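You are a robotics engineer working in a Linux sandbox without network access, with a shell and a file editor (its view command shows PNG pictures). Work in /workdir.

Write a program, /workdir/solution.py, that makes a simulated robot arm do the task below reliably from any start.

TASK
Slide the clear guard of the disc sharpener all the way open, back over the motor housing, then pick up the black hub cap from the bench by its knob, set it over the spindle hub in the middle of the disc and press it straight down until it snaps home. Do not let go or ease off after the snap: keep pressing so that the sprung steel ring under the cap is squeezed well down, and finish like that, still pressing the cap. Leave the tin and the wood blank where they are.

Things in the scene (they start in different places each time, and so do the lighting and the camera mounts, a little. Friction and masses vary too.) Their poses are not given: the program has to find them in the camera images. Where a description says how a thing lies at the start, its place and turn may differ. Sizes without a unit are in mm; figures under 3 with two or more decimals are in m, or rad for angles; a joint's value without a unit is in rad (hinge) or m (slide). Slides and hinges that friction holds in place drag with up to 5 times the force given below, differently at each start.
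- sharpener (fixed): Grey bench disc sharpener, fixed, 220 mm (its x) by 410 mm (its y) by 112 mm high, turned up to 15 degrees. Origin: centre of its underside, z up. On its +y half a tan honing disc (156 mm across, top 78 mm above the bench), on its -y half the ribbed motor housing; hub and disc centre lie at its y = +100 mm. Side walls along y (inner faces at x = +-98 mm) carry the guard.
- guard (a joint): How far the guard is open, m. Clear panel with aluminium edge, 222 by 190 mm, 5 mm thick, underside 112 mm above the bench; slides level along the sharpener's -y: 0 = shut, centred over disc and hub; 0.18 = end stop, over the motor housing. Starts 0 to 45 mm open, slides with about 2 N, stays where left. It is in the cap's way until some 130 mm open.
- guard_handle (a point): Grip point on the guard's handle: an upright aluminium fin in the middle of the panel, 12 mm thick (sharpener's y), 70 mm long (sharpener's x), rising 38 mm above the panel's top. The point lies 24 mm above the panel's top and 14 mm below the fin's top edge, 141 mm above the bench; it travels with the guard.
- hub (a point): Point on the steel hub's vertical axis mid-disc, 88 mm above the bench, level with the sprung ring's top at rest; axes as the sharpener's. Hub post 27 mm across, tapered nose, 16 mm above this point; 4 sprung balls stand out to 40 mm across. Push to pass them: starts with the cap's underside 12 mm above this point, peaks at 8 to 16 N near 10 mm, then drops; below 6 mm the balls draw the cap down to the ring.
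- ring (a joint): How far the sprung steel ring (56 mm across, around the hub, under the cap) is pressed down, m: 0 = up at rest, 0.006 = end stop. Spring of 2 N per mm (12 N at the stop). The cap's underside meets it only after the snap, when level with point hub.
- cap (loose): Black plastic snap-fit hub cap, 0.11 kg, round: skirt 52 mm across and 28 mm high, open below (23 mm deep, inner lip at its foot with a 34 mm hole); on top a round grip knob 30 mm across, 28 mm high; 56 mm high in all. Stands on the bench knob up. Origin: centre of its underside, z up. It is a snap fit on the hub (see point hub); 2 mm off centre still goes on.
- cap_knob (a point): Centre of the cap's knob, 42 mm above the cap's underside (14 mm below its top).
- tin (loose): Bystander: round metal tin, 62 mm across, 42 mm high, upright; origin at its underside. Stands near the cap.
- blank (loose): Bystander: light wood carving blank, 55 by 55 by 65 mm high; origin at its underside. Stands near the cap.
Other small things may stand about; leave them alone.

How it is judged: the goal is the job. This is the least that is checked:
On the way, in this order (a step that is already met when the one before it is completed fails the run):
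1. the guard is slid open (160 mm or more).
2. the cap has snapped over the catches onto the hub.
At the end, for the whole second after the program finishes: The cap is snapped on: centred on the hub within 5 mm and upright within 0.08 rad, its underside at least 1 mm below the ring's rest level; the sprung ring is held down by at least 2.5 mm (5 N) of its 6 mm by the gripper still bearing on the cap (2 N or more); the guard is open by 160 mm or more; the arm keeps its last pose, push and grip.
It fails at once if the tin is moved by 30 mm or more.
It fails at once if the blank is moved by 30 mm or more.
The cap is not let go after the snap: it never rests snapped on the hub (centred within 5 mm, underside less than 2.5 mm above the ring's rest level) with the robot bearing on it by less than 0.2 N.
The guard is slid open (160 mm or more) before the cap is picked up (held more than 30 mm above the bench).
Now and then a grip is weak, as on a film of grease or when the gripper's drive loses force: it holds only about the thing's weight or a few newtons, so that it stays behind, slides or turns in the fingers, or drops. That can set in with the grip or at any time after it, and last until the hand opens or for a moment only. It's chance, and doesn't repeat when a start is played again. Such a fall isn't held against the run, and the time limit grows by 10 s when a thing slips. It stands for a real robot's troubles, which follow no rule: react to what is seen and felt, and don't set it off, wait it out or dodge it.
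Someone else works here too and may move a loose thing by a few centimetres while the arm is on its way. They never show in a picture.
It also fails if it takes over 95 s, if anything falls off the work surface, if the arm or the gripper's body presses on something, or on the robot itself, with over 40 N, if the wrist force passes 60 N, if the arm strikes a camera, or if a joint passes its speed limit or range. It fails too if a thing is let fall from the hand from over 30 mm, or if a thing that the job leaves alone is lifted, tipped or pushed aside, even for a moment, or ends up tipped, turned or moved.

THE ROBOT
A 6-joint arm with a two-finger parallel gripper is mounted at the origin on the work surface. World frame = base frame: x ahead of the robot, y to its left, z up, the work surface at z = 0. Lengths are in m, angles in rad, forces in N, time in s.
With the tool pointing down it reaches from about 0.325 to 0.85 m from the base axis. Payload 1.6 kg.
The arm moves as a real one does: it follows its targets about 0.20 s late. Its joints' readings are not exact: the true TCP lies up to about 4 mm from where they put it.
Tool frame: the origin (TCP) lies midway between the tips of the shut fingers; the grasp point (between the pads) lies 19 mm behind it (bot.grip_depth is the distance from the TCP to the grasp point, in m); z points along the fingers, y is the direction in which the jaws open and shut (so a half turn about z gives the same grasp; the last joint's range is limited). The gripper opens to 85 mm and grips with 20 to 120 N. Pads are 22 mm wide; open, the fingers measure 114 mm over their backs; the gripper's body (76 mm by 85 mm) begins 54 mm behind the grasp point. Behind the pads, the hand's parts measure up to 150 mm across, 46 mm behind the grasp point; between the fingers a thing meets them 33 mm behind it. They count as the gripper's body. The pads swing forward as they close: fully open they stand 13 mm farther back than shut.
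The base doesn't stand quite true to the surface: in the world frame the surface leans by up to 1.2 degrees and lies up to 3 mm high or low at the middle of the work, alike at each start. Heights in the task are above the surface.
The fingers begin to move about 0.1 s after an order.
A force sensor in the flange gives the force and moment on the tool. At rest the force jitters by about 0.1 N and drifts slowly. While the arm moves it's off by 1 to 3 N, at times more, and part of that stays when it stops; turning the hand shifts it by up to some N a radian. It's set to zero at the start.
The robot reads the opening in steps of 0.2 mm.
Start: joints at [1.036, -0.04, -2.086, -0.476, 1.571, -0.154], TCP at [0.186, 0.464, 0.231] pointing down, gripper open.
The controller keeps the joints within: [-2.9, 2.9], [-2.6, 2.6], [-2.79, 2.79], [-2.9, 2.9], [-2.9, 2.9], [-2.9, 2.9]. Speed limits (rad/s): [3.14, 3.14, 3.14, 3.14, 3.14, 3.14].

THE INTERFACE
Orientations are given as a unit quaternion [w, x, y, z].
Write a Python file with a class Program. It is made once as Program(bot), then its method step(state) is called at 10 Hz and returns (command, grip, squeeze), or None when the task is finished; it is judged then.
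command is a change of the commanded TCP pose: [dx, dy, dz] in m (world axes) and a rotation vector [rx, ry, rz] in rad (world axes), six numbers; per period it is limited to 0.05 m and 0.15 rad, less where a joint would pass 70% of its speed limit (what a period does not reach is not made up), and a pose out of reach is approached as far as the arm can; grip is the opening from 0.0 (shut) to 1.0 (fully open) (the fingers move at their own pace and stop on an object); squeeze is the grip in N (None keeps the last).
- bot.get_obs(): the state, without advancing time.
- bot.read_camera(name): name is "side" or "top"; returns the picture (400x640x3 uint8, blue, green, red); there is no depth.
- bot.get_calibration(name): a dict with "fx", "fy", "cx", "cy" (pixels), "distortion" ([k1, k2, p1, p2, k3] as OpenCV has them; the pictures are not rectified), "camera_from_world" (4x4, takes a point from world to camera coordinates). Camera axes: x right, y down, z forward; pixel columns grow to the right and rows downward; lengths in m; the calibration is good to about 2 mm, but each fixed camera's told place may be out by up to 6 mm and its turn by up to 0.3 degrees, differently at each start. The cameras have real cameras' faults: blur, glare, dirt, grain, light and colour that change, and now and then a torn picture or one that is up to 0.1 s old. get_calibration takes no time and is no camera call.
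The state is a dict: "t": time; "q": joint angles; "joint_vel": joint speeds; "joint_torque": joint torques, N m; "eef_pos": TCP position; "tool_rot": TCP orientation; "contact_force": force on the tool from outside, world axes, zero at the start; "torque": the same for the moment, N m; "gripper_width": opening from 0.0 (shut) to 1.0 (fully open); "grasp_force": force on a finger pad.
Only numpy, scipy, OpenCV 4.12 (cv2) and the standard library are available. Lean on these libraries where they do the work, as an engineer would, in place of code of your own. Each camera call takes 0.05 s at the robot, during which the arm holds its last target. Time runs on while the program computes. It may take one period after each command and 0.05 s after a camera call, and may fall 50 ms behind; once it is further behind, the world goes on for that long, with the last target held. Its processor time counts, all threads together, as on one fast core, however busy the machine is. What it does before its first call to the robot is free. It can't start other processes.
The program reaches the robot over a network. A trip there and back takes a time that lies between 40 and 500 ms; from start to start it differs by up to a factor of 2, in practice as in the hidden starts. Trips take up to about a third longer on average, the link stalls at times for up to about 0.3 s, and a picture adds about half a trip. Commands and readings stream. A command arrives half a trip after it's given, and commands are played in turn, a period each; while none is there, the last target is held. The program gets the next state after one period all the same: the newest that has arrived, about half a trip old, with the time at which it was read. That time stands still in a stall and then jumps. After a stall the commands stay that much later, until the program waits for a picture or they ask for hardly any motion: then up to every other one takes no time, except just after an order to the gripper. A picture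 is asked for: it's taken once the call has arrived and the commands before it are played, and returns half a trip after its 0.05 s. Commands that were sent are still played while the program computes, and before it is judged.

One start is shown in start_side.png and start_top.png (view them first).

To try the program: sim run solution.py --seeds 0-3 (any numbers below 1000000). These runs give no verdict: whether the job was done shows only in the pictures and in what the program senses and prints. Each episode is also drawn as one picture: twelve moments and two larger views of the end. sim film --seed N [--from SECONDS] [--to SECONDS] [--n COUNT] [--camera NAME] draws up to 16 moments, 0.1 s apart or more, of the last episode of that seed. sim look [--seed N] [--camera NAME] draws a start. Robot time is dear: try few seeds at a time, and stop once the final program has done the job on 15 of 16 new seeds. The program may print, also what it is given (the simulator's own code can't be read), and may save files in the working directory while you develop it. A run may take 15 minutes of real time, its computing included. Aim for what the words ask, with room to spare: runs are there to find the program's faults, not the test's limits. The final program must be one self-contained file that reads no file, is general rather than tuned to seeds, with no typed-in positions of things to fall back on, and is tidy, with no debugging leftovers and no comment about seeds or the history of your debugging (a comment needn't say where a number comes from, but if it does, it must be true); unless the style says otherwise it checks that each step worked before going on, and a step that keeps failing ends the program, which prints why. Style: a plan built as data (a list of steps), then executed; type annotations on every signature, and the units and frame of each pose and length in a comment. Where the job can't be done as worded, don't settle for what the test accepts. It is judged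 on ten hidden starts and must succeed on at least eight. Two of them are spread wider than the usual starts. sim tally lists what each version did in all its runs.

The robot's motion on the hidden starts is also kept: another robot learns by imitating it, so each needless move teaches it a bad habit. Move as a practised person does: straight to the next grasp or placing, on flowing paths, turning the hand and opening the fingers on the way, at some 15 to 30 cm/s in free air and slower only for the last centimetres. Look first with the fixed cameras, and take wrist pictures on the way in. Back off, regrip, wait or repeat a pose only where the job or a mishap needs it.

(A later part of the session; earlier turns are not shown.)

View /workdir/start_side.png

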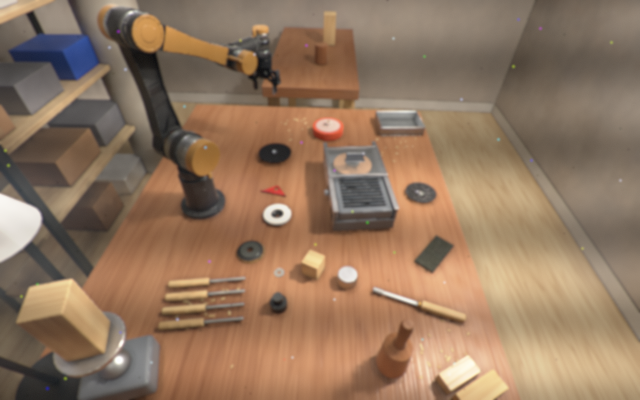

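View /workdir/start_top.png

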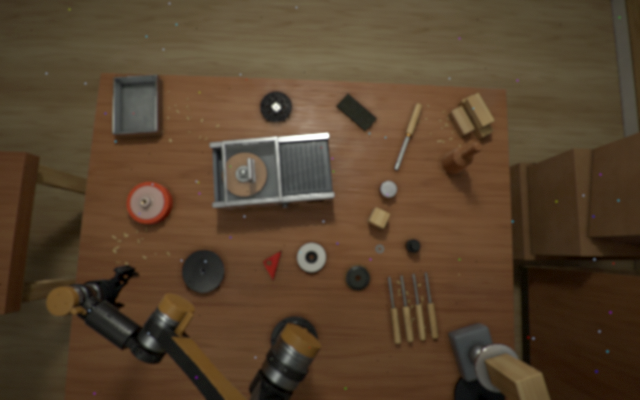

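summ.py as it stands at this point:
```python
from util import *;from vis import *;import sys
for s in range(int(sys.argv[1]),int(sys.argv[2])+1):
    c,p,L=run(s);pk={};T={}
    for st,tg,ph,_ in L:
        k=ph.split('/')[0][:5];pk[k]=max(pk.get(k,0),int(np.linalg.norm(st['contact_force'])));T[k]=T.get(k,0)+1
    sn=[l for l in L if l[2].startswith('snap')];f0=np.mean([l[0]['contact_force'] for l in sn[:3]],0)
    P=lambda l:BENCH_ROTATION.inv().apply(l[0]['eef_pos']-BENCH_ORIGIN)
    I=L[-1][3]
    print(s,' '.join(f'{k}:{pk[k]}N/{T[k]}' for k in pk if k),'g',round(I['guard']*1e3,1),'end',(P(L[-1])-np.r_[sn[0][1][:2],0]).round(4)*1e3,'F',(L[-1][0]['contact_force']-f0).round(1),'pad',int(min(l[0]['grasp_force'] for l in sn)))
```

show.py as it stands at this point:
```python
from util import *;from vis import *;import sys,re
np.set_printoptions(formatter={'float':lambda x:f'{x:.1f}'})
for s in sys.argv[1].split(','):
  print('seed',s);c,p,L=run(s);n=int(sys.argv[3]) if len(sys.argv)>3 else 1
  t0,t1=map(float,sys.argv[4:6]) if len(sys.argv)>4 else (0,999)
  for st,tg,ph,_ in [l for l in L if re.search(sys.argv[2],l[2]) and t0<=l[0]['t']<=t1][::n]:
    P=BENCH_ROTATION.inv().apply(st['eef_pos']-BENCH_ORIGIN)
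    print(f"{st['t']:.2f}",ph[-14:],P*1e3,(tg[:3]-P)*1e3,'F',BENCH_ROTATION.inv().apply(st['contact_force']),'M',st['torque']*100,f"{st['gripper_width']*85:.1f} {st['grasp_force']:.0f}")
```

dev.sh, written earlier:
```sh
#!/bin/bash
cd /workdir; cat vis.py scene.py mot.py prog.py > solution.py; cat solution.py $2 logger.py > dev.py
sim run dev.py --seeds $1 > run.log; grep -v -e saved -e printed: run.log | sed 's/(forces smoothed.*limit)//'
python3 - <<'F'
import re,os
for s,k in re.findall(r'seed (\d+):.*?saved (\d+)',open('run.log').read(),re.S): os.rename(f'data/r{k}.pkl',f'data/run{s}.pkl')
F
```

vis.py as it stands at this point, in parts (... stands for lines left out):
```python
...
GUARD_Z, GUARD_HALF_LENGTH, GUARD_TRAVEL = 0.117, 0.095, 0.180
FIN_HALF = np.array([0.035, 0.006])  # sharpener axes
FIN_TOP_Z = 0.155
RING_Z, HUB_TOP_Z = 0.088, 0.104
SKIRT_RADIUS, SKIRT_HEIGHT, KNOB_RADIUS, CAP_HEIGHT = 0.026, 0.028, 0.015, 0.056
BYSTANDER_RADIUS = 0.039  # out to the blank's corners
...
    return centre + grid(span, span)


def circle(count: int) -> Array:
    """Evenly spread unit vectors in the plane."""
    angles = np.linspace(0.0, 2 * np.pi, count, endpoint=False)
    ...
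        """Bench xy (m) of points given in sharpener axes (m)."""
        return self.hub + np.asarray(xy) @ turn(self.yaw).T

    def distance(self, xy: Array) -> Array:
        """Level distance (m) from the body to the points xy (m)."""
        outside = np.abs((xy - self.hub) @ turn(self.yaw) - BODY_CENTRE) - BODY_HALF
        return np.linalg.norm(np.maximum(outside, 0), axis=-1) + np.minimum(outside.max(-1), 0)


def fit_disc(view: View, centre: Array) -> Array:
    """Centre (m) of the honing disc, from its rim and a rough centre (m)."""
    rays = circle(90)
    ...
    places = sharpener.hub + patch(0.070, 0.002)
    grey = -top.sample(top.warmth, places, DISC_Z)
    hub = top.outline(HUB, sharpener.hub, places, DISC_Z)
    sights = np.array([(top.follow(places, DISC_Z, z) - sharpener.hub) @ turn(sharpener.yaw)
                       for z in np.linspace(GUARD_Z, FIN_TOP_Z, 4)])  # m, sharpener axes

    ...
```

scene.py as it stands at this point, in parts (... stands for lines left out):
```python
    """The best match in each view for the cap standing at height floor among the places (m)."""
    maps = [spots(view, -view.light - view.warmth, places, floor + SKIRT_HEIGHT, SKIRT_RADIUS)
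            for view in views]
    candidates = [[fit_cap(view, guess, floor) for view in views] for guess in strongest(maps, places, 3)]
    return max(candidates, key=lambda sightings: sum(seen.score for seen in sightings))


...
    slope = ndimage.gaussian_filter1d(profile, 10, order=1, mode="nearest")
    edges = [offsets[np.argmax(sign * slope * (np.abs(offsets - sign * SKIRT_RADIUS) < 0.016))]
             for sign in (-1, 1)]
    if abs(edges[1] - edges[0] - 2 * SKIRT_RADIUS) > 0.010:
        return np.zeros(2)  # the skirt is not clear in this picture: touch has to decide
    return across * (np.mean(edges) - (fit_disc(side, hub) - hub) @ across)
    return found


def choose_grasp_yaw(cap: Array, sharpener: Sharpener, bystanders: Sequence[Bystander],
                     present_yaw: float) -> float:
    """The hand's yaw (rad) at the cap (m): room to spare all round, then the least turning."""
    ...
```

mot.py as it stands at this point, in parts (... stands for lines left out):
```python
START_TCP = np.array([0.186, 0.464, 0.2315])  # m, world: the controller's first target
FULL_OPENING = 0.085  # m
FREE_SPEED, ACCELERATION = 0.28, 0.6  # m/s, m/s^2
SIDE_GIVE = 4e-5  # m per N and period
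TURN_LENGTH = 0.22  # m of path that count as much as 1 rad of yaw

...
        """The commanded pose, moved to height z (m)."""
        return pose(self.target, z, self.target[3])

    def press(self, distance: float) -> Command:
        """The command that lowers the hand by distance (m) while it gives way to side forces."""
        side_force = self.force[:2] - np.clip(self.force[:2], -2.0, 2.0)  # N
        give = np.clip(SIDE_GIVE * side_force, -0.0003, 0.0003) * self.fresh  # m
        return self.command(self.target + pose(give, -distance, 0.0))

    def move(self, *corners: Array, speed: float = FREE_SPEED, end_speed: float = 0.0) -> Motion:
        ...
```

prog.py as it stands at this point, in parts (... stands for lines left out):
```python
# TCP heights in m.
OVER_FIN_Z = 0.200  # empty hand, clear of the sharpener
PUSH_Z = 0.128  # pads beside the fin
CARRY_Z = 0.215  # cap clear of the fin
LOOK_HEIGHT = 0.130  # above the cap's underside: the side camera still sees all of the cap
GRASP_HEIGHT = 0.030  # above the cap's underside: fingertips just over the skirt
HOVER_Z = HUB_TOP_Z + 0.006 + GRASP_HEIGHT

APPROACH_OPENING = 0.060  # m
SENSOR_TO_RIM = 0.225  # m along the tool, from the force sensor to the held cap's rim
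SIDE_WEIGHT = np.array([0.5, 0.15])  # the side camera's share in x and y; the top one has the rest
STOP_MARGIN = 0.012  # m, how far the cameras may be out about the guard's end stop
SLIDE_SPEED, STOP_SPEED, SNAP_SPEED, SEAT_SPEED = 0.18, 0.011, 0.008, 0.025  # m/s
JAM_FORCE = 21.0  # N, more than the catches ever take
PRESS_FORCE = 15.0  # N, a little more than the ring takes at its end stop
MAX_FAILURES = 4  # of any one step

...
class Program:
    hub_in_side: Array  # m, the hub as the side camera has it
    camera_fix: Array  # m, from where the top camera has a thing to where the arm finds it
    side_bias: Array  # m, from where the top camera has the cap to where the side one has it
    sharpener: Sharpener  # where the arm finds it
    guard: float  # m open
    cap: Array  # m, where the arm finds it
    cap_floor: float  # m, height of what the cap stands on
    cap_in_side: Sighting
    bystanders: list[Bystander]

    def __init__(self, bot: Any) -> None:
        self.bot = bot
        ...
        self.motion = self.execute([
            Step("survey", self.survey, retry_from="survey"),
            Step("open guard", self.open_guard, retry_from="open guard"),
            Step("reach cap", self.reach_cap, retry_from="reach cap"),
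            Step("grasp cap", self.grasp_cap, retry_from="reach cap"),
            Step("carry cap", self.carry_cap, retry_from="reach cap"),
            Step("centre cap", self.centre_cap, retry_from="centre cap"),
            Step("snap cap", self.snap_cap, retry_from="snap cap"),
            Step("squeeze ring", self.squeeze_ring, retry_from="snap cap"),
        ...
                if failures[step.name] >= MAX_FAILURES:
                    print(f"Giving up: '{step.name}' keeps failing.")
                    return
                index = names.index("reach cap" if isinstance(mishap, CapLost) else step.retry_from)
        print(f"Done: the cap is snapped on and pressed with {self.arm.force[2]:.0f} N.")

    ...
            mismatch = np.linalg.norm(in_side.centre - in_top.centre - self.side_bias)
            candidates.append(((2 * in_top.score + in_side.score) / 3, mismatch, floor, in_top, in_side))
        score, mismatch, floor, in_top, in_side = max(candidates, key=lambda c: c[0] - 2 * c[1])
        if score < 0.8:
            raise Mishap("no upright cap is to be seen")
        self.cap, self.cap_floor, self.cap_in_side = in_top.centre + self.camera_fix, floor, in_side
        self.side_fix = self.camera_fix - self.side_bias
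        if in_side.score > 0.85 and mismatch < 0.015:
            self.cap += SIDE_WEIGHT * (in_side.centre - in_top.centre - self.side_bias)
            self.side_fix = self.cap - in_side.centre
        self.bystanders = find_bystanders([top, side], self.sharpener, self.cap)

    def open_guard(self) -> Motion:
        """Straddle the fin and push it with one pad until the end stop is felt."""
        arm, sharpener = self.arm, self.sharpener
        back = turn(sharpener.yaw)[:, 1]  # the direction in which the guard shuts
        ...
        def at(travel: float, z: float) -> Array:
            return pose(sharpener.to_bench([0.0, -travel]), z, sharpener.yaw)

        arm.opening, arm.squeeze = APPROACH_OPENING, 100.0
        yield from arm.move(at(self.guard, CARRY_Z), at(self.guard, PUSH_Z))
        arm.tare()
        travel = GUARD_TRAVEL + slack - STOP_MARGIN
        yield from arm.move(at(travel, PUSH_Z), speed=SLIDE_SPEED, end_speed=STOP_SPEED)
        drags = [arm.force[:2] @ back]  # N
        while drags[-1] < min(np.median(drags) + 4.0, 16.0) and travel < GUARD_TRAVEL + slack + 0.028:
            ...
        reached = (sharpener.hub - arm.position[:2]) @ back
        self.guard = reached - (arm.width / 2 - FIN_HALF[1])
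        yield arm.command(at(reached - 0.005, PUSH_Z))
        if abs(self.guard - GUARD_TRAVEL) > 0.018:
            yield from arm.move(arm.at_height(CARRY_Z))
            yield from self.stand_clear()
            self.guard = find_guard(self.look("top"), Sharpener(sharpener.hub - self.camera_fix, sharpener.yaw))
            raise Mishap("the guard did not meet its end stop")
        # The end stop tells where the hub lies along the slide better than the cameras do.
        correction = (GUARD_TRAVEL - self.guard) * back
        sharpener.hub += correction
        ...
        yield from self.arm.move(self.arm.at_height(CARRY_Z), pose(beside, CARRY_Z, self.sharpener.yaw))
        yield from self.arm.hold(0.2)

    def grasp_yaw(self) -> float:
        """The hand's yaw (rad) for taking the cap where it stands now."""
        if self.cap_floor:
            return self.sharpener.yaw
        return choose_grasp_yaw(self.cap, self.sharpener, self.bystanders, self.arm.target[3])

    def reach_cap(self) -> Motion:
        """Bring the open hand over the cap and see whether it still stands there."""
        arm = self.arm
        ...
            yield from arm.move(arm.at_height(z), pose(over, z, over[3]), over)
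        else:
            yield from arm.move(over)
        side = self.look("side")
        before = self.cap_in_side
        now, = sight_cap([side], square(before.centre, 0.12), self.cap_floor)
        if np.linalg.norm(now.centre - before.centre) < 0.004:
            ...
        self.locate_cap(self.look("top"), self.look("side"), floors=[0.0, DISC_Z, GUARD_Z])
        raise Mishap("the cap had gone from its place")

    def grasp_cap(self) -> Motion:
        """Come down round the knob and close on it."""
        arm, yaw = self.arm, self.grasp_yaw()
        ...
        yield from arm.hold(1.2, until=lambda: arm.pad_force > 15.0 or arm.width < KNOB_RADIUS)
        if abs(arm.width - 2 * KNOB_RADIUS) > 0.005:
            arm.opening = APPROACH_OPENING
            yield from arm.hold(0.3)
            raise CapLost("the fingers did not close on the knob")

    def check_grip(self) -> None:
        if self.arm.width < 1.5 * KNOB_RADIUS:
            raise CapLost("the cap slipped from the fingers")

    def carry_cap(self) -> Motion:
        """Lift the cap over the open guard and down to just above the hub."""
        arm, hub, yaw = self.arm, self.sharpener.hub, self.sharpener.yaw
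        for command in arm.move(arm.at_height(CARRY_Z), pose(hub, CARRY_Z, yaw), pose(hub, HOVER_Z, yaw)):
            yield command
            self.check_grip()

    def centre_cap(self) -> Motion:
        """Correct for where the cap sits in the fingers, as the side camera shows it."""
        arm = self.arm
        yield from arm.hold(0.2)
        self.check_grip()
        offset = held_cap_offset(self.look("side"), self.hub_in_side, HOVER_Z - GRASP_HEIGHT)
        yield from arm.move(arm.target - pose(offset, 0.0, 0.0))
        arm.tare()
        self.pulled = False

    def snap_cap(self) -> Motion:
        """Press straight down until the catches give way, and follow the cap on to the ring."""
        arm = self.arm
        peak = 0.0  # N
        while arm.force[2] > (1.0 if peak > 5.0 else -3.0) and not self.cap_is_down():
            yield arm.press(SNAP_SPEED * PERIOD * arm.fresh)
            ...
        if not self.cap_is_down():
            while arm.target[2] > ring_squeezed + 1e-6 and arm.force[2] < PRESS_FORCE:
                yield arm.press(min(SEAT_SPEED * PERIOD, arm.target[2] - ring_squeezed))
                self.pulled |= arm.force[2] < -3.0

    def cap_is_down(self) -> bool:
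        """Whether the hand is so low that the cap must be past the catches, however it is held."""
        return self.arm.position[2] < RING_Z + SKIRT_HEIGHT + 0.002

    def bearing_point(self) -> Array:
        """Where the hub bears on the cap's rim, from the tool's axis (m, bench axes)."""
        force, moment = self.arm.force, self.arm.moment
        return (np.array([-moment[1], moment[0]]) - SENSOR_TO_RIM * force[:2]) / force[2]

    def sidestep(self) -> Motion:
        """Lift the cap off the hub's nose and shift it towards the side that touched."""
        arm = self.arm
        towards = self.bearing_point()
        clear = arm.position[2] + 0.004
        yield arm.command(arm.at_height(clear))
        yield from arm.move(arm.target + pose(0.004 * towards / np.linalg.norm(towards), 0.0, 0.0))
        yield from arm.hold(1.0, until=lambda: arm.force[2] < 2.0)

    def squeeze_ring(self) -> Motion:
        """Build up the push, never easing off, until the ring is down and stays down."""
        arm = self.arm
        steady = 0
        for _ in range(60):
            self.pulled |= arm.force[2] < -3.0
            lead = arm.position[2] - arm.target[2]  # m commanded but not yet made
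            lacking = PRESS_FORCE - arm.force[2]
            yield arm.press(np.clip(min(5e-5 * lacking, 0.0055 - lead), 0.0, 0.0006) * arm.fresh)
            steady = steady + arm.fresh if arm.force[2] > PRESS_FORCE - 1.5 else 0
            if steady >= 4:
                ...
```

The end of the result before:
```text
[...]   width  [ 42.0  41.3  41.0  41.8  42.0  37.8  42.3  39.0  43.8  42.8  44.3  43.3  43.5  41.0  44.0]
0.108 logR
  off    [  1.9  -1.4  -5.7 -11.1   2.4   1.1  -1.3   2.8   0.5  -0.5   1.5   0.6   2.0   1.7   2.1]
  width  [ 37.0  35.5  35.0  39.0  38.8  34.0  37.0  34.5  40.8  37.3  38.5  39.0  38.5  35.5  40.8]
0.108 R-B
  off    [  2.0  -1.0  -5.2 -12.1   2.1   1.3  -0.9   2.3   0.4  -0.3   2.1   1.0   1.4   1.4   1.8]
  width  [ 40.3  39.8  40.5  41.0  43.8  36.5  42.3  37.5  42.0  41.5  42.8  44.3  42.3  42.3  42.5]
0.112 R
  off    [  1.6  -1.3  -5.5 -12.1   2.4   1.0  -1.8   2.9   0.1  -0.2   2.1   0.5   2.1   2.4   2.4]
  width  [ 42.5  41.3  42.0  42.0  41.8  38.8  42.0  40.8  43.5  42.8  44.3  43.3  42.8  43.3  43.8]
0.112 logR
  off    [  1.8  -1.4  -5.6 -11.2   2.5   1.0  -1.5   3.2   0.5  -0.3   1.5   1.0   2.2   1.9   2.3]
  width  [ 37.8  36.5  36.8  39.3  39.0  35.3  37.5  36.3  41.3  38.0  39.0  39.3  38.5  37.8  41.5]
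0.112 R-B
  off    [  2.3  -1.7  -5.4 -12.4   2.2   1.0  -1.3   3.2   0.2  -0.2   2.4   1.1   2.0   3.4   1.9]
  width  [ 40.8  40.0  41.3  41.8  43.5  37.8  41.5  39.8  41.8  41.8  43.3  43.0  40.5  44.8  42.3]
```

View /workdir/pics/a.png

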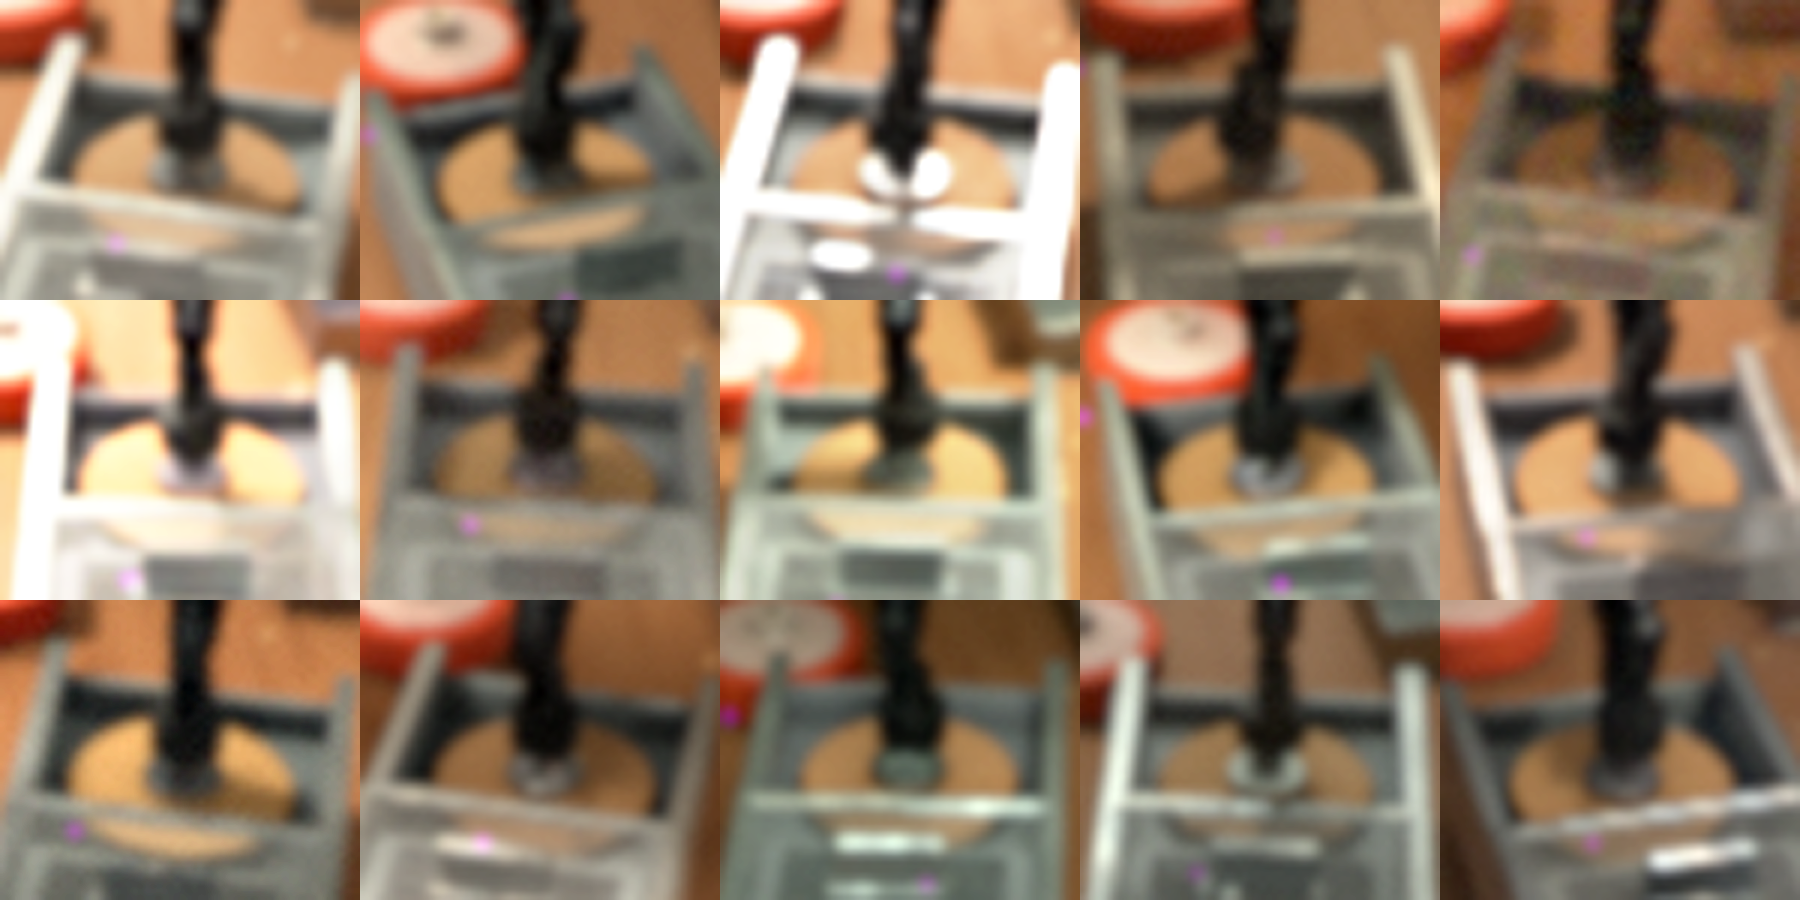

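```bash
cd /workdir; python3 - <<'E'
def rep(s,a,b):
    assert a in s,a
    return s.replace(a,b)
def between(s,a,b,new):
    i=s.index(a);j=s.index(b,i) if b else len(s);return s[:i]+new+s[j:]
s=open('vis.py').read()
s=between(s,'    def distance(','def fit_disc','''    def from_bench(self, xy: Array) -> Array:
        """The points xy (m) in sharpener axes (m)."""
        return (xy - self.hub) @ turn(self.yaw)

    def distance(self, xy: Array) -> Array:
        """Level distance (m) from the body to the points xy (m)."""
        return box_distance(self.from_bench(xy) - BODY_CENTRE, BODY_HALF)


''')
s=rep(s,'def circle(','''def box_distance(xy: Array, half: Array) -> Array:
    """Signed distance of the points xy from a centred box with these half sides (all m)."""
    outside = np.abs(xy) - half
    return np.linalg.norm(np.maximum(outside, 0), axis=-1) + np.minimum(outside.max(-1), 0)


def circle(''')
s=rep(s,"(top.follow(places, DISC_Z, z) - sharpener.hub) @ turn(sharpener.yaw)","sharpener.from_bench(top.follow(places, DISC_Z, z))")
s=rep(s,"RING_Z, HUB_TOP_Z = 0.088, 0.104","RING_Z, CATCH_Z, HUB_TOP_Z = 0.088, 0.100, 0.104\nWELL_HALF = np.array([0.098, 0.085])  # sharpener axes: the room round the hub with the guard open")
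open('vis.py','w').write(s)

s=open('scene.py').read()
s=rep(s,"if abs(edges[1] - edges[0] - 2 * SKIRT_RADIUS) > 0.010:","if not 0.032 < edges[1] - edges[0] < 0.058:  # blur makes the black skirt look narrow")
s=rep(s,"    candidates = [[fit_cap(view, guess, floor) for view in views] for guess in strongest(maps, places, 3)]\n",
"""    guesses = strongest(maps, places, 2)
    if len(views) > 1:
        guesses += strongest(maps[:1], places, 1)  # in case only the first view shows it
    candidates = [[fit_cap(view, guess, floor) for view in views] for guess in guesses]
""")
s=between(s,'def choose_grasp_yaw',None,'''def room_for_hand(hand: Array, floor: float, sharpener: Sharpener, bystanders: Sequence[Bystander]) -> float:
    """Least level gap (m) round the open hand, in this pose at a cap that stands at height floor (m)."""
    span = np.linspace(-1, 1, 9)
    fingers, whole = (hand[:2] + (grid(span, span) * half) @ turn(hand[3]).T
                      for half in (FINGERS_HALF, HAND_HALF))
    if floor == GUARD_Z:
        return box_distance(sharpener.from_bench(fingers) + [0.0, GUARD_TRAVEL], FIN_HALF).min()
    if floor > 0:
        return -box_distance(sharpener.from_bench(fingers), WELL_HALF).max()
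    gaps = [sharpener.distance(whole).min()]
    for thing in bystanders:
        part = whole if thing.height > 0.07 else fingers
        gaps.append(np.linalg.norm(part - thing.centre, axis=-1).min() - BYSTANDER_RADIUS)
    return min(gaps)
''')
open('scene.py','w').write(s)

s=open('mot.py').read()
s=between(s,'        side_force = ','        return self.command(self.target + pose(give','''        side_force = self.side_force() - np.clip(self.side_force(), -1.0, 1.0)
        give = np.clip(SIDE_GIVE * side_force, -0.0003, 0.0003) * self.fresh  # m
''')
s=rep(s,'    def press(','''    def side_force(self) -> Array:
        """Level push (N) on the held cap, judged by the moment: it points to the side that bears."""
        return np.array([-self.moment[1], self.moment[0]]) / SENSOR_TO_RIM

    def press(''')
s=rep(s,"SIDE_GIVE = 4e-5  # m per N and period","SENSOR_TO_RIM = 0.225  # m along the tool, from the force sensor to the held cap's rim\nSIDE_GIVE = 5e-5  # m per N and period")
open('mot.py','w').write(s)

s=open('prog.py').read()
s=rep(s,"SENSOR_TO_RIM = 0.225  # m along the tool, from the force sensor to the held cap's rim\n","GRIP_FORCE, FIRM_FORCE = 40.0, 100.0  # N\nCLEAR_SCORE = 0.82  # likeness from which a sighting of the cap is believed\n")
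s=rep(s,"0.18, 0.011, 0.008, 0.025","0.18, 0.007, 0.010, 0.030")
s=rep(s,"JAM_FORCE = 21.0","JAM_FORCE = 18.0")
s=rep(s,"    side_bias: Array  # m, from where the top camera has the cap to where the side one has it\n","    side_bias: Array  # m, from where the top camera has a thing to where the side one has it\n    side_fix: Array  # m, from where the side camera has the cap to where the arm finds it\n")
s=rep(s,"    cap_in_side: Sighting\n","    cap_in_side: Sighting\n    cap_known: bool  # false once the cap has gone astray\n")
s=between(s,'            Step("reach cap"','            Step("centre','''            Step("find lost cap", self.find_lost_cap, retry_from="find lost cap"),
            Step("reach cap", self.reach_cap, retry_from="find lost cap"),
            Step("grasp cap", self.grasp_cap, retry_from="find lost cap"),
            Step("carry cap", self.carry_cap, retry_from="find lost cap"),
''')
s=rep(s,'names.index("reach cap" if','names.index("find lost cap" if')
s=rep(s,"        if score < 0.8:\n","        if score < CLEAR_SCORE and in_top.score < 0.92:\n")
s=rep(s,"in_side.score > 0.85","in_side.score > CLEAR_SCORE")
s=rep(s,"self.sharpener, self.cap)\n\n    def open","self.sharpener, self.cap)\n        self.cap_known = True\n\n    def open")
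s=rep(s,"APPROACH_OPENING, 100.0","APPROACH_OPENING, FIRM_FORCE")
s=between(s,"        if abs(self.guard - GUARD_TRAVEL) > 0.018","        # The end stop",'''        if self.guard < GUARD_TRAVEL - 0.018:
            raise Mishap("the guard stuck short of its end stop")
        if self.guard > GUARD_TRAVEL + 0.018:
            yield from self.stand_clear()
            top = self.look("top")
            self.guard = find_guard(top, find_sharpener(top))
            raise Mishap("the fingers missed the fin")
''')
s=between(s,"    def grasp_yaw","    def reach_cap",'''    def find_lost_cap(self) -> Motion:
        """If the cap has gone astray, look for it on the bench and on the sharpener."""
        if not self.cap_known:
            self.arm.opening = APPROACH_OPENING
            yield from self.stand_clear()
            self.locate_cap(self.look("top"), self.look("side"), floors=[0.0, DISC_Z, CATCH_Z, GUARD_Z])

    def grasp_yaw(self) -> float:
        """The hand's yaw (rad) for taking the cap: room to spare all round, then the least turning."""
        def merit(yaw: float) -> float:
            room = room_for_hand(pose(self.cap, 0.0, yaw), self.cap_floor, self.sharpener, self.bystanders)
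            return min(room, 0.025) - 0.004 * abs(yaw - self.arm.target[3])

        return max(self.sharpener.yaw + np.radians(np.arange(-90, 91, 5)), key=merit)

''')
s=between(s,'        side = self.look("side")\n        before',"    def grasp_cap",'''        side, before = self.look("side"), self.cap_in_side
        now = fit_cap(side, before.centre, self.cap_floor)
        if np.linalg.norm(now.centre - before.centre) < 0.004 and now.score > before.score - 0.15:
            return
        now, = sight_cap([side], square(before.centre, 0.10), self.cap_floor)
        if now.score > CLEAR_SCORE and np.linalg.norm(now.centre - before.centre) < 0.065:
            self.cap, self.cap_in_side = now.centre + self.side_fix, now
        elif before.score > CLEAR_SCORE:
            self.cap_known = False
            raise Mishap("the cap has gone from its place")

''')
s=rep(s,"0.0, 40.0","0.0, GRIP_FORCE")
s=between(s,"            yield from arm.hold(0.3)","    def centre_cap",'''            yield from arm.hold(0.3)
            self.cap_known = False
            raise Mishap("the fingers did not close on the knob")

    def check_grip(self) -> None:
        """Tighten a grip that feels weak, and notice when the cap is gone."""
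        arm = self.arm
        if arm.width < 1.5 * KNOB_RADIUS:
            self.cap_known = bool(np.linalg.norm(arm.position[:2] - self.cap) < 0.02)
            raise CapLost("the cap slipped from the fingers")
        if arm.pad_force < 0.85 * GRIP_FORCE:
            arm.squeeze = FIRM_FORCE

    def carry_cap(self) -> Motion:
        """Lift the cap over its neighbours and the open guard, and bring it down to just above the hub."""
        arm, hub, yaw = self.arm, self.sharpener.hub, self.sharpener.yaw
        lifted, over_hub = arm.at_height(CARRY_Z), pose(hub, CARRY_Z, yaw)
        run_up = self.sharpener.distance(self.cap) - 0.05  # m of level path in which to gain height
        climb = [lifted]
        if run_up > 0.08:
            share = run_up / np.linalg.norm(hub - self.cap)
            climb = [arm.at_height(LIFT_Z), lifted + share * (over_hub - lifted)]
        for command in arm.move(*climb, over_hub, pose(hub, HOVER_Z, yaw)):
            yield command
            self.check_grip()

''')
s=rep(s,"CARRY_Z = 0.215","LIFT_Z = 0.140  # cap clear of the tin and the blank\nCARRY_Z = 0.215")
s=rep(s,"pose(offset, 0.0, 0.0))\n","pose(0.8 * offset, 0.0, 0.0))  # the picture has errors too\n")
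s=rep(s,"        yield from arm.move(arm.target - pose(0.8","        arm.tare()\n        yield from arm.move(arm.target - pose(0.8").replace("too\n        arm.tare()\n","too\n")
s=rep(s,"        arm.tare()\n        yield from arm.move(arm.target - pose(0.8 * offset, 0.0, 0.0))  # the picture has errors too\n","        yield from arm.move(arm.target - pose(0.8 * offset, 0.0, 0.0))  # the picture has errors too\n        arm.tare()\n")
s=between(s,"        peak = 0.0","    def cap_is_down",'''        peak, jammed = 0.0, 0  # N, periods
        while not self.cap_is_down():
            push = arm.force[2]
            peak = max(peak, push)
            past_peak = arm.position[2] < CATCH_Z + GRASP_HEIGHT - 0.0035 and push < peak - 5.0
            if past_peak or (peak > 5.0 and push < -PULL_FORCE):
                seated = max(arm.position[2] - 0.014, RING_Z + GRASP_HEIGHT - 0.008)  # m, TCP height
                while arm.target[2] > seated + 1e-6 and arm.force[2] < JAM_FORCE:
                    self.pulled |= arm.force[2] < -PULL_FORCE
                    yield arm.press(min(SEAT_SPEED * PERIOD, arm.target[2] - seated))
                return
            jammed += arm.fresh and push > JAM_FORCE
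            if jammed > 14:
                yield from self.sidestep()
                raise Mishap("the cap sat on the hub off centre")
            yield arm.press(SNAP_SPEED * PERIOD if arm.fresh and push < JAM_FORCE else 0.0)
            self.check_grip()

''')
s=between(s,"    def bearing_point","    def squeeze_ring",'''    def sidestep(self) -> Motion:
        """Lift the jammed cap off the hub's nose and shift it towards the side that touched."""
        arm = self.arm
        force, moment = np.mean(arm.wrenches, axis=0) - arm.zero
        towards = np.array([-moment[1], moment[0]]) - SENSOR_TO_RIM * force[:2]
        yield arm.command(arm.at_height(arm.position[2] + 0.004))
        yield from arm.hold(1.0, until=lambda: arm.force[2] < 2.0)
        yield from arm.move(arm.target + pose(0.004 * towards / np.linalg.norm(towards), 0.0, 0.0))

''')
s=rep(s,"arm.force[2] < -3.0","arm.force[2] < -PULL_FORCE")
s=rep(s,"PRESS_FORCE = 15.0","PULL_FORCE = 3.0  # N, a sure sign that the catches draw the cap down\nPRESS_FORCE = 15.0")
s=rep(s,"5e-5 * lacking, 0.0055 - lead), 0.0, 0.0006)","6e-5 * lacking, 0.0065 - lead), 0.0, 0.0008)")
open('prog.py','w').write(s)
E
./dev.sh 7-14 | grep -v drawn; python3 summ.py 7 14; python3 show.py 12,7 'snap|squee' 1 | awk 'NR>12' | cut -c1-130
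```

```text
seed 7: ran (22.68 s, 0.23 s of it while the program computed)
  peaks : {'wrist_N': 27.51, 'joint_speed': 0.2}
    18.6 s, snap cap: the cap sat on the hub off centre
    Done: the cap is snapped on and pressed with 16 N.
seed 8: ran (21.53 s, 0.3 s of it while the program computed)
  peaks : {'wrist_N': 29.62, 'joint_speed': 0.2}; upsets: ['cap was moved 16 mm at 9.5 s']
    Done: the cap is snapped on and pressed with 18 N.
seed 9: ran (19.86 s, 0.3 s of it while the program computed)
  peaks : {'wrist_N': 15.96, 'joint_speed': 0.35}; upsets: ['cap was moved 22 mm at 9.1 s']
    Done: the cap is snapped on and pressed with 16 N.
seed 10: ran (20.1 s, 0.19 s of it while the program computed)
  peaks : {'wrist_N': 24.73, 'joint_speed': 0.26}
    Done: the cap is snapped on and pressed with 16 N.
seed 11: ran (19.96 s, 0.18 s of it while the program computed)
  peaks : {'wrist_N': 32.59, 'joint_speed': 0.22}
    Done: the cap is snapped on and pressed with 17 N.
seed 12: ran (19.82 s, 0.19 s of it while the program computed)
  peaks : {'wrist_N': 28.3, 'joint_speed': 0.18}
    Done: the cap is snapped on and pressed with 17 N.
seed 13: ran (21.09 s, 0.3 s of it while the program computed)
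  peaks : {'wrist_N': 32.32, 'joint_speed': 0.27}; upsets: ['cap was moved 32 mm at 9.0 s']
    Done: the cap is snapped on and pressed with 17 N.
seed 14: ran (22.59 s, 0.19 s of it while the program computed)
  peaks : {'wrist_N': 25.1, 'joint_speed': 0.2}
    18.6 s, snap cap: the cap sat on the hub off centre
    Done: the cap is snapped on and pressed with 15 N.
8 run
7 open_:12N/55 reach:21N/26 grasp:4N/15 carry:5N/34 centr:2N/3 snap_:27N/57 squee:15N/8 g 174.5 end [ -2.8   1.4 112.3] F [-4.2 -1.  16.5] pad 39
8 open_:23N/56 reach:33N/31 grasp:6N/17 carry:9N/38 centr:6N/3 snap_:12N/24 squee:17N/13 g 173.0 end [  2.2   1.7 112.3] F [-4.4 -1.2 17.8] pad 39
9 open_:8N/65 reach:12N/20 grasp:3N/17 carry:8N/29 centr:3N/3 snap_:14N/23 squee:15N/12 g 179.8 end [  2.    0.8 112.6] F [-4.2 -0.8 15.8] pad 39
10 open_:20N/65 reach:27N/23 grasp:6N/16 carry:5N/31 centr:2N/3 snap_:12N/24 squee:15N/11 g 177.3 end [  1.8   0.8 112.3] F [-4.6 -1.3 16.2] pad 39
11 open_:17N/58 reach:32N/26 grasp:3N/15 carry:7N/34 centr:3N/3 snap_:14N/25 squee:16N/10 g 175.4 end [  2.6   0.8 112.2] F [-4.4 -1.9 16.9] pad 39
12 open_:17N/58 reach:29N/22 grasp:2N/16 carry:5N/30 centr:2N/4 snap_:14N/23 squee:15N/14 g 176.7 end [  1.8   1.  112.6] F [-4.7 -1.5 17.1] pad 39
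13 open_:24N/68 reach:36N/21 grasp:4N/18 carry:7N/31 centr:4N/3 snap_:14N/23 squee:16N/15 g 180.9 end [  1.2   0.8 112.5] F [-4.5 -1.4 17. ] pad 39
14 open_:17N/66 reach:15N/19 grasp:1N/15 carry:4N/29 centr:1N/4 snap_:25N/60 squee:14N/7 g 181.2 end [  0.2  -1.9 112.4] F [-5.2  0.7 15.4] pad 39
15.68 snap_cap [550.0 284.6 133.2] [0.2 -0.2 -5.2] F [-0.1 2.3 -0.4] M [-9.0 -0.0 3.4] 28.6 40
15.78 snap_cap [549.9 284.6 132.2] [0.2 -0.3 -5.2] F [-0.2 2.2 -1.1] M [-8.0 1.1 5.3] 28.6 40
15.90 snap_cap [550.0 284.6 130.9] [0.2 -0.2 -4.9] F [-0.3 2.0 -0.9] M [-8.2 0.9 3.5] 28.6 40
16.00 snap_cap [550.3 284.7 130.4] [-0.2 -0.4 -5.4] F [-0.7 2.1 2.3] M [-3.6 11.0 4.5] 28.6 40
16.11 snap_cap [550.8 284.9 130.1] [-0.6 -0.5 -6.1] F [-1.4 1.6 6.7] M [-12.6 23.0 4.7] 28.6 40
16.19 snap_cap [551.1 285.0 129.8] [-1.0 -0.7 -6.8] F [-1.8 0.9 9.1] M [-22.1 39.6 3.0] 28.6 41
16.30 snap_cap [551.4 285.1 129.3] [-1.4 -0.7 -7.3] F [-2.1 0.7 11.7] M [-29.8 60.6 0.3] 28.6 41
16.40 snap_cap [551.7 285.2 128.7] [-1.8 -0.8 -7.7] F [-3.1 0.6 13.2] M [-33.3 70.5 2.6] 28.6 41
16.49 snap_cap [551.7 285.3 128.2] [-1.9 -1.0 -8.2] F [-3.4 0.4 13.9] M [-52.8 76.3 1.5] 28.6 41
16.60 snap_cap [551.0 285.3 126.3] [-1.3 -1.0 -9.3] F [-1.7 1.1 7.0] M [-22.7 42.9 3.9] 28.6 41
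16.69 snap_cap [549.8 284.9 123.2] [0.0 -0.6 -9.2] F [2.9 1.8 -1.4] M [16.3 -46.4 -1.3] 28.6 40
16.80 snap_cap [549.3 284.6 121.1] [0.7 -0.3 -8.8] F [5.0 4.4 -6.3] M [46.8 -95.6 5.4] 28.6 40
16.91 squeeze_ring [549.1 284.4 119.8] [0.9 -0.0 -7.6] F [2.5 2.6 -4.9] M [11.1 -43.4 1.7] 28.6 40
17.00 squeeze_ring [549.4 284.6 119.0] [0.7 -0.2 -6.7] F [-0.1 1.7 -1.4] M [-7.1 2.0 2.8] 28.6 40
17.09 squeeze_ring [549.7 284.7 117.5] [0.3 -0.3 -6.0] F [-0.1 1.4 0.6] M [-8.5 11.2 1.6] 28.6 41
17.19 squeeze_ring [550.2 284.9 115.8] [-0.2 -0.5 -4.9] F [-0.7 1.2 3.9] M [-14.6 27.2 0.4] 28.6 41
17.30 squeeze_ring [550.5 285.0 114.4] [-0.5 -0.6 -4.0] F [-1.9 1.0 6.4] M [-21.6 34.1 1.4] 28.6 41
17.40 squeeze_ring [550.8 285.0 114.1] [-0.8 -0.7 -4.1] F [-2.3 1.1 7.4] M [-23.4 37.2 1.9] 28.6 41
17.48 squeeze_ring [550.9 285.1 113.9] [-1.0 -0.7 -4.2] F [-2.1 1.0 8.0] M [-23.9 38.7 3.5] 28.6 41
17.59 squeeze_ring [551.0 285.1 113.4] [-1.1 -0.7 -4.1] F [-1.9 1.1 9.0] M [-23.8 43.6 1.5] 28.6 41
17.71 squeeze_ring [551.2 285.1 113.0] [-1.3 -0.8 -3.9] F [-2.2 0.5 9.9] M [-23.3 46.9 -0.7] 28.6 41
17.80 squeeze_ring [551.2 285.2 112.7] [-1.5 -0.8 -3.8] F [-2.5 0.9 10.4] M [-26.6 48.8 2.5] 28.6 41
17.90 squeeze_ring [551.4 285.2 112.6] [-1.7 -0.9 -3.9] F [-2.8 0.5 11.7] M [-26.8 52.7 1.1] 28.6 42
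18.00 squeeze_ring [551.6 285.3 112.6] [-1.9 -0.9 -3.9] F [-3.1 0.3 13.5] M [-30.7 59.8 3.0] 28.6 42
18.10 squeeze_ring [551.7 285.4 112.6] [-2.2 -1.0 -3.8] F [-3.7 0.4 14.5] M [-37.9 68.7 1.4] 28.6 42
18.19 squeeze_ring [551.8 285.4 112.6] [-2.4 -1.1 -3.8] F [-4.0 -0.1 15.3] M [-44.6 73.4 2.8] 28.6 42
seed 7
14.72 snap_cap [582.6 277.6 141.0] [-0.6 0.6 -2.0] F [-0.3 -3.2 -1.2] M [-9.3 1.9 -3.2] 28.6 40
14.81 snap_cap [582.5 277.9 140.6] [-0.5 0.3 -2.6] F [-0.7 -3.0 -1.0] M [-7.8 4.7 -4.1] 28.6 40
14.92 snap_cap [582.2 278.1 140.2] [-0.2 0.0 -3.2] F [-0.1 -3.4 -0.7] M [-7.7 2.5 -3.9] 28.6 40
15.00 snap_cap [582.1 278.3 139.9] [-0.1 -0.1 -3.9] F [-0.4 -3.4 -1.1] M [-8.1 3.3 -3.3] 28.6 40
15.12 snap_cap [581.9 278.4 139.1] [0.1 -0.2 -4.1] F [-0.2 -3.2 -0.9] M [-7.3 3.5 -3.0] 28.6 40
15.22 snap_cap [581.8 278.4 138.1] [0.2 -0.2 -4.1] F [-0.2 -3.3 -1.2] M [-7.0 3.7 -3.2] 28.6 40
15.32 snap_cap [581.8 278.4 137.1] [0.2 -0.2 -4.1] F [-0.2 -3.2 -0.8] M [-8.5 1.9 -3.6] 28.6 40
15.41 snap_cap [581.8 278.4 136.2] [0.2 -0.3 -4.2] F [-0.9 -3.2 -1.0] M [-6.8 3.0 -2.9] 28.6 40
15.52 snap_cap [581.8 278.4 135.2] [0.2 -0.2 -4.2] F [-0.9 -2.7 -0.9] M [-7.8 3.9 -3.1] 28.6 40
15.62 snap_cap [581.8 278.4 134.2] [0.2 -0.3 -4.2] F [-1.3 -3.2 -1.1] M [-7.5 2.6 -2.2] 28.6 40
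15.71 snap_cap [581.8 278.4 133.3] [0.2 -0.2 -4.3] F [-0.3 -2.9 -0.9] M [-7.0 2.7 -2.3] 28.6 40
15.82 snap_cap [581.8 278.4 132.2] [0.2 -0.2 -4.2] F [-0.8 -2.5 -1.1] M [-5.7 3.0 -3.1] 28.6 40
15.92 snap_cap [581.8 278.4 131.3] [0.2 -0.2 -4.3] F [-0.6 -2.6 -0.6] M [-5.5 2.4 -2.5] 28.6 40
16.01 snap_cap [582.2 278.5 131.0] [-0.2 -0.3 -5.0] F [-1.3 -3.0 3.3] M [-13.2 18.3 -4.2] 28.6 40
16.12 snap_cap [582.8 278.6 130.7] [-0.8 -0.5 -5.7] F [-1.9 -3.4 7.8] M [-20.4 38.7 -1.2] 28.6 41
16.22 snap_cap [583.3 278.8 130.6] [-1.4 -0.7 -6.6] F [-2.5 -3.5 10.2] M [-24.2 50.1 -1.5] 28.6 41
16.32 snap_cap [583.9 279.0 130.5] [-2.0 -0.8 -7.5] F [-1.4 -3.3 12.2] M [-16.6 32.0 -0.7] 28.6 41
16.42 snap_cap [584.4 279.2 130.4] [-2.6 -1.0 -8.4] F [-2.6 -3.9 16.0] M [-28.9 62.4 -1.6] 28.6 42
16.51 snap_cap [584.8 279.2 130.2] [-3.2 -1.0 -8.2] F [-4.1 -4.1 19.4] M [-40.6 100.3 -2.2] 28.6 42
16.62 snap_cap [585.3 279.3 130.0] [-3.8 -1.2 -8.0] F [-3.1 -4.3 20.5] M [-30.3 74.7 -3.6] 28.6 42
16.72 snap_cap [585.8 279.4 129.7] [-4.3 -1.3 -7.7] F [-2.3 -3.9 22.0] M [-28.9 61.2 -2.7] 28.6 42
16.79 snap_cap [586.1 279.4 129.5] [-4.7 -1.3 -7.5] F [-3.6 -4.4 24.6] M [-40.4 95.7 -1.8] 28.6 43
16.92 snap_cap [586.4 279.6 129.3] [-5.1 -1.5 -7.3] F [-2.9 -4.0 22.9] M [-30.2 72.6 -1.9] 28.6 43
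17.02 snap_cap [586.4 279.5 129.3] [-5.3 -1.5 -7.3] F [-2.8 -4.4 23.6] M [-33.6 74.7 -3.6] 28.6 43
17.12 snap_cap [586.4 279.6 129.3] [-5.4 -1.6 -7.3] F [-2.6 -4.4 23.5] M [-32.9 73.6 -4.5] 28.6 43
17.22 snap_cap [586.4 279.6 129.3] [-5.4 -1.6 -7.3] F [-2.1 -4.2 24.5] M [-28.2 69.8 -2.8] 28.6 43
17.30 snap_cap [586.3 279.6 129.3] [-5.5 -1.6 -7.3] F [-2.2 -3.9 25.1] M [-30.6 68.6 -6.0] 28.6 43
17.41 snap_cap [586.3 279.6 129.2] [-5.6 -1.5 -7.2] F [-2.3 -4.0 25.3] M [-28.4 63.1 -4.4] 28.6 43
17.51 snap_cap [586.3 279.6 129.3] [-5.7 -1.6 -7.3] F [-1.9 -3.8 25.8] M [-26.4 62.6 -4.5] 28.6 43
17.61 snap_cap [586.3 279.6 129.2] [-5.7 -1.6 -7.2] F [-1.9 -3.5 26.4] M [-26.4 61.0 -3.7] 28.6 43
17.72 snap_cap [586.3 279.7 129.2] [-5.8 -1.6 -7.2] F [-1.6 -3.7 26.6] M [-26.2 57.4 -4.0] 28.6 43
17.82 snap_cap [586.3 279.6 129.2] [-5.9 -1.6 -7.2] F [-1.7 -3.6 27.1] M [-24.5 54.5 -4.3] 28.6 43
17.91 p_cap/sidestep [586.3 279.6 129.2] [-5.8 -1.6 4.0] F [-1.5 -3.2 27.5] M [-24.1 52.7 -4.8] 28.6 43
18.02 p_cap/sidestep [586.3 279.6 129.2] [-5.8 -1.6 4.0] F [-1.5 -3.2 27.5] M [-21.8 49.1 -4.2] 28.6 43
18.09 p_cap/sidestep [586.2 279.6 129.2] [-5.8 -1.6 4.0] F [-1.1 -3.3 27.5] M [-22.2 44.7 -4.8] 28.6 43
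18.22 p_cap/sidestep [585.4 279.6 129.6] [-4.9 -1.6 3.6] F [1.5 -2.7 18.2] M [4.5 -27.0 -1.7] 28.6 42
18.32 p_cap/sidestep [581.5 279.2 129.2] [-1.0 -1.1 4.0] F [-0.4 -2.8 3.5] M [-6.4 -1.7 -3.2] 28.6 41
18.42 p_cap/sidestep [580.0 278.9 129.8] [-1.5 -0.9 3.4] F [0.8 -2.4 1.0] M [11.2 -33.9 -1.6] 28.6 40
18.52 p_cap/sidestep [579.5 278.4 130.4] [-3.0 -0.3 2.8] F [0.5 -2.0 0.1] M [10.8 -21.6 -1.8] 28.6 40
18.60 snap_cap [579.4 278.0 130.8] [-2.9 0.0 1.4] F [-0.1 -2.7 -0.2] M [3.9 -11.3 -2.2] 28.6 40
18.72 snap_cap [579.3 277.9 131.5] [-2.9 0.2 -0.3] F [-0.6 -3.0 -1.4] M [-6.8 3.6 -3.9] 28.6 40
18.80 snap_cap [579.3 277.9 132.7] [-2.9 0.2 -2.5] F [0.3 -2.5 -1.0] M [-7.6 0.5 -3.6] 28.6 40
18.92 snap_cap [577.5 277.9 132.6] [-1.1 0.2 -3.4] F [-0.8 -2.9 -1.0] M [-7.5 3.6 -2.4] 28.6 40
19.02 snap_cap [576.8 278.0 132.2] [-0.4 0.0 -4.0] F [-0.6 -3.1 -2.0] M [-9.1 3.4 -3.1] 28.6 40
19.12 snap_cap [576.6 278.2 132.0] [-0.1 -0.1 -4.8] F [-0.4 -3.5 -1.8] M [-8.3 2.3 -5.2] 28.6 40
19.22 snap_cap [576.6 278.3 132.0] [-0.2 -0.2 -5.8] F [-0.0 -3.5 -1.6] M [-9.1 3.8 -3.9] 28.6 40
19.31 snap_cap [576.7 278.4 131.3] [-0.2 -0.3 -6.1] F [-0.8 -3.1 0.5] M [-8.7 7.6 -5.2] 28.6 40
19.42 snap_cap [577.3 278.6 130.8] [-0.9 -0.5 -6.6] F [-0.0 -2.8 3.9] M [-0.2 -19.4 -2.6] 28.6 41
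19.50 snap_cap [577.7 278.6 130.3] [-1.2 -0.5 -7.1] F [1.0 -2.4 5.4] M [9.1 -46.6 -2.1] 28.6 41
19.62 snap_cap [578.2 278.6 129.6] [-1.6 -0.5 -7.4] F [1.7 -1.9 6.7] M [16.4 -69.9 -2.4] 28.6 41
19.72 snap_cap [578.5 278.7 129.0] [-1.8 -0.7 -7.8] F [2.0 -1.9 8.3] M [20.2 -70.5 -1.7] 28.6 41
19.82 snap_cap [578.9 278.8 128.5] [-2.0 -0.7 -8.3] F [1.6 -1.9 10.5] M [13.8 -58.2 -2.6] 28.6 41
19.93 snap_cap [579.2 278.9 127.9] [-2.3 -0.8 -8.7] F [1.2 -1.9 10.9] M [12.1 -52.5 -2.6] 28.6 41
20.02 snap_cap [579.0 278.9 126.6] [-2.0 -0.8 -8.4] F [2.4 -1.8 8.6] M [18.6 -71.8 -4.3] 28.6 41
20.12 snap_cap [577.6 278.8 123.5] [-0.4 -0.5 -8.3] F [4.3 2.5 -0.8] M [87.2 -120.7 4.4] 28.6 40
20.22 snap_cap [576.8 278.9 121.0] [0.8 -0.5 -8.8] F [8.0 1.9 -5.9] M [80.3 -169.3 3.3] 28.6 40
20.32 snap_cap [576.3 278.2 119.1] [1.4 0.2 -9.1] F [3.5 -1.4 -3.3] M [21.1 -81.4 -2.5] 28.6 40
20.40 squeeze_ring [576.7 278.5 118.6] [1.1 -0.1 -8.6] F [2.2 -1.8 -0.6] M [14.6 -59.8 -3.2] 28.6 41
20.51 squeeze_ring [577.2 278.6 117.0] [0.6 -0.2 -7.0] F [0.1 -2.6 3.1] M [6.0 -25.4 -2.0] 28.6 41
20.61 squeeze_ring [577.6 278.8 114.9] [0.2 -0.4 -5.3] F [-1.5 -3.0 6.6] M [-9.8 6.3 -3.2] 28.6 41
20.72 squeeze_ring [578.1 279.0 113.1] [-0.4 -0.6 -3.8] F [-3.2 -3.6 9.5] M [-16.9 22.3 -4.7] 28.6 42
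20.82 squeeze_ring [578.5 279.2 112.5] [-0.7 -0.8 -3.4] F [-2.9 -4.0 11.9] M [-29.8 20.5 -4.1] 28.6 42
20.92 squeeze_ring [578.7 279.4 112.4] [-0.9 -1.0 -3.4] F [-3.5 -3.3 13.0] M [-20.0 27.6 -4.3] 28.6 42
21.02 squeeze_ring [578.9 279.5 112.4] [-1.1 -1.1 -3.4] F [-3.7 -3.6 13.8] M [-25.2 30.4 -5.3] 28.6 42
21.12 squeeze_ring [579.1 279.6 112.4] [-1.3 -1.2 -3.4] F [-4.3 -4.1 14.7] M [-26.3 32.4 -4.2] 28.6 42
```

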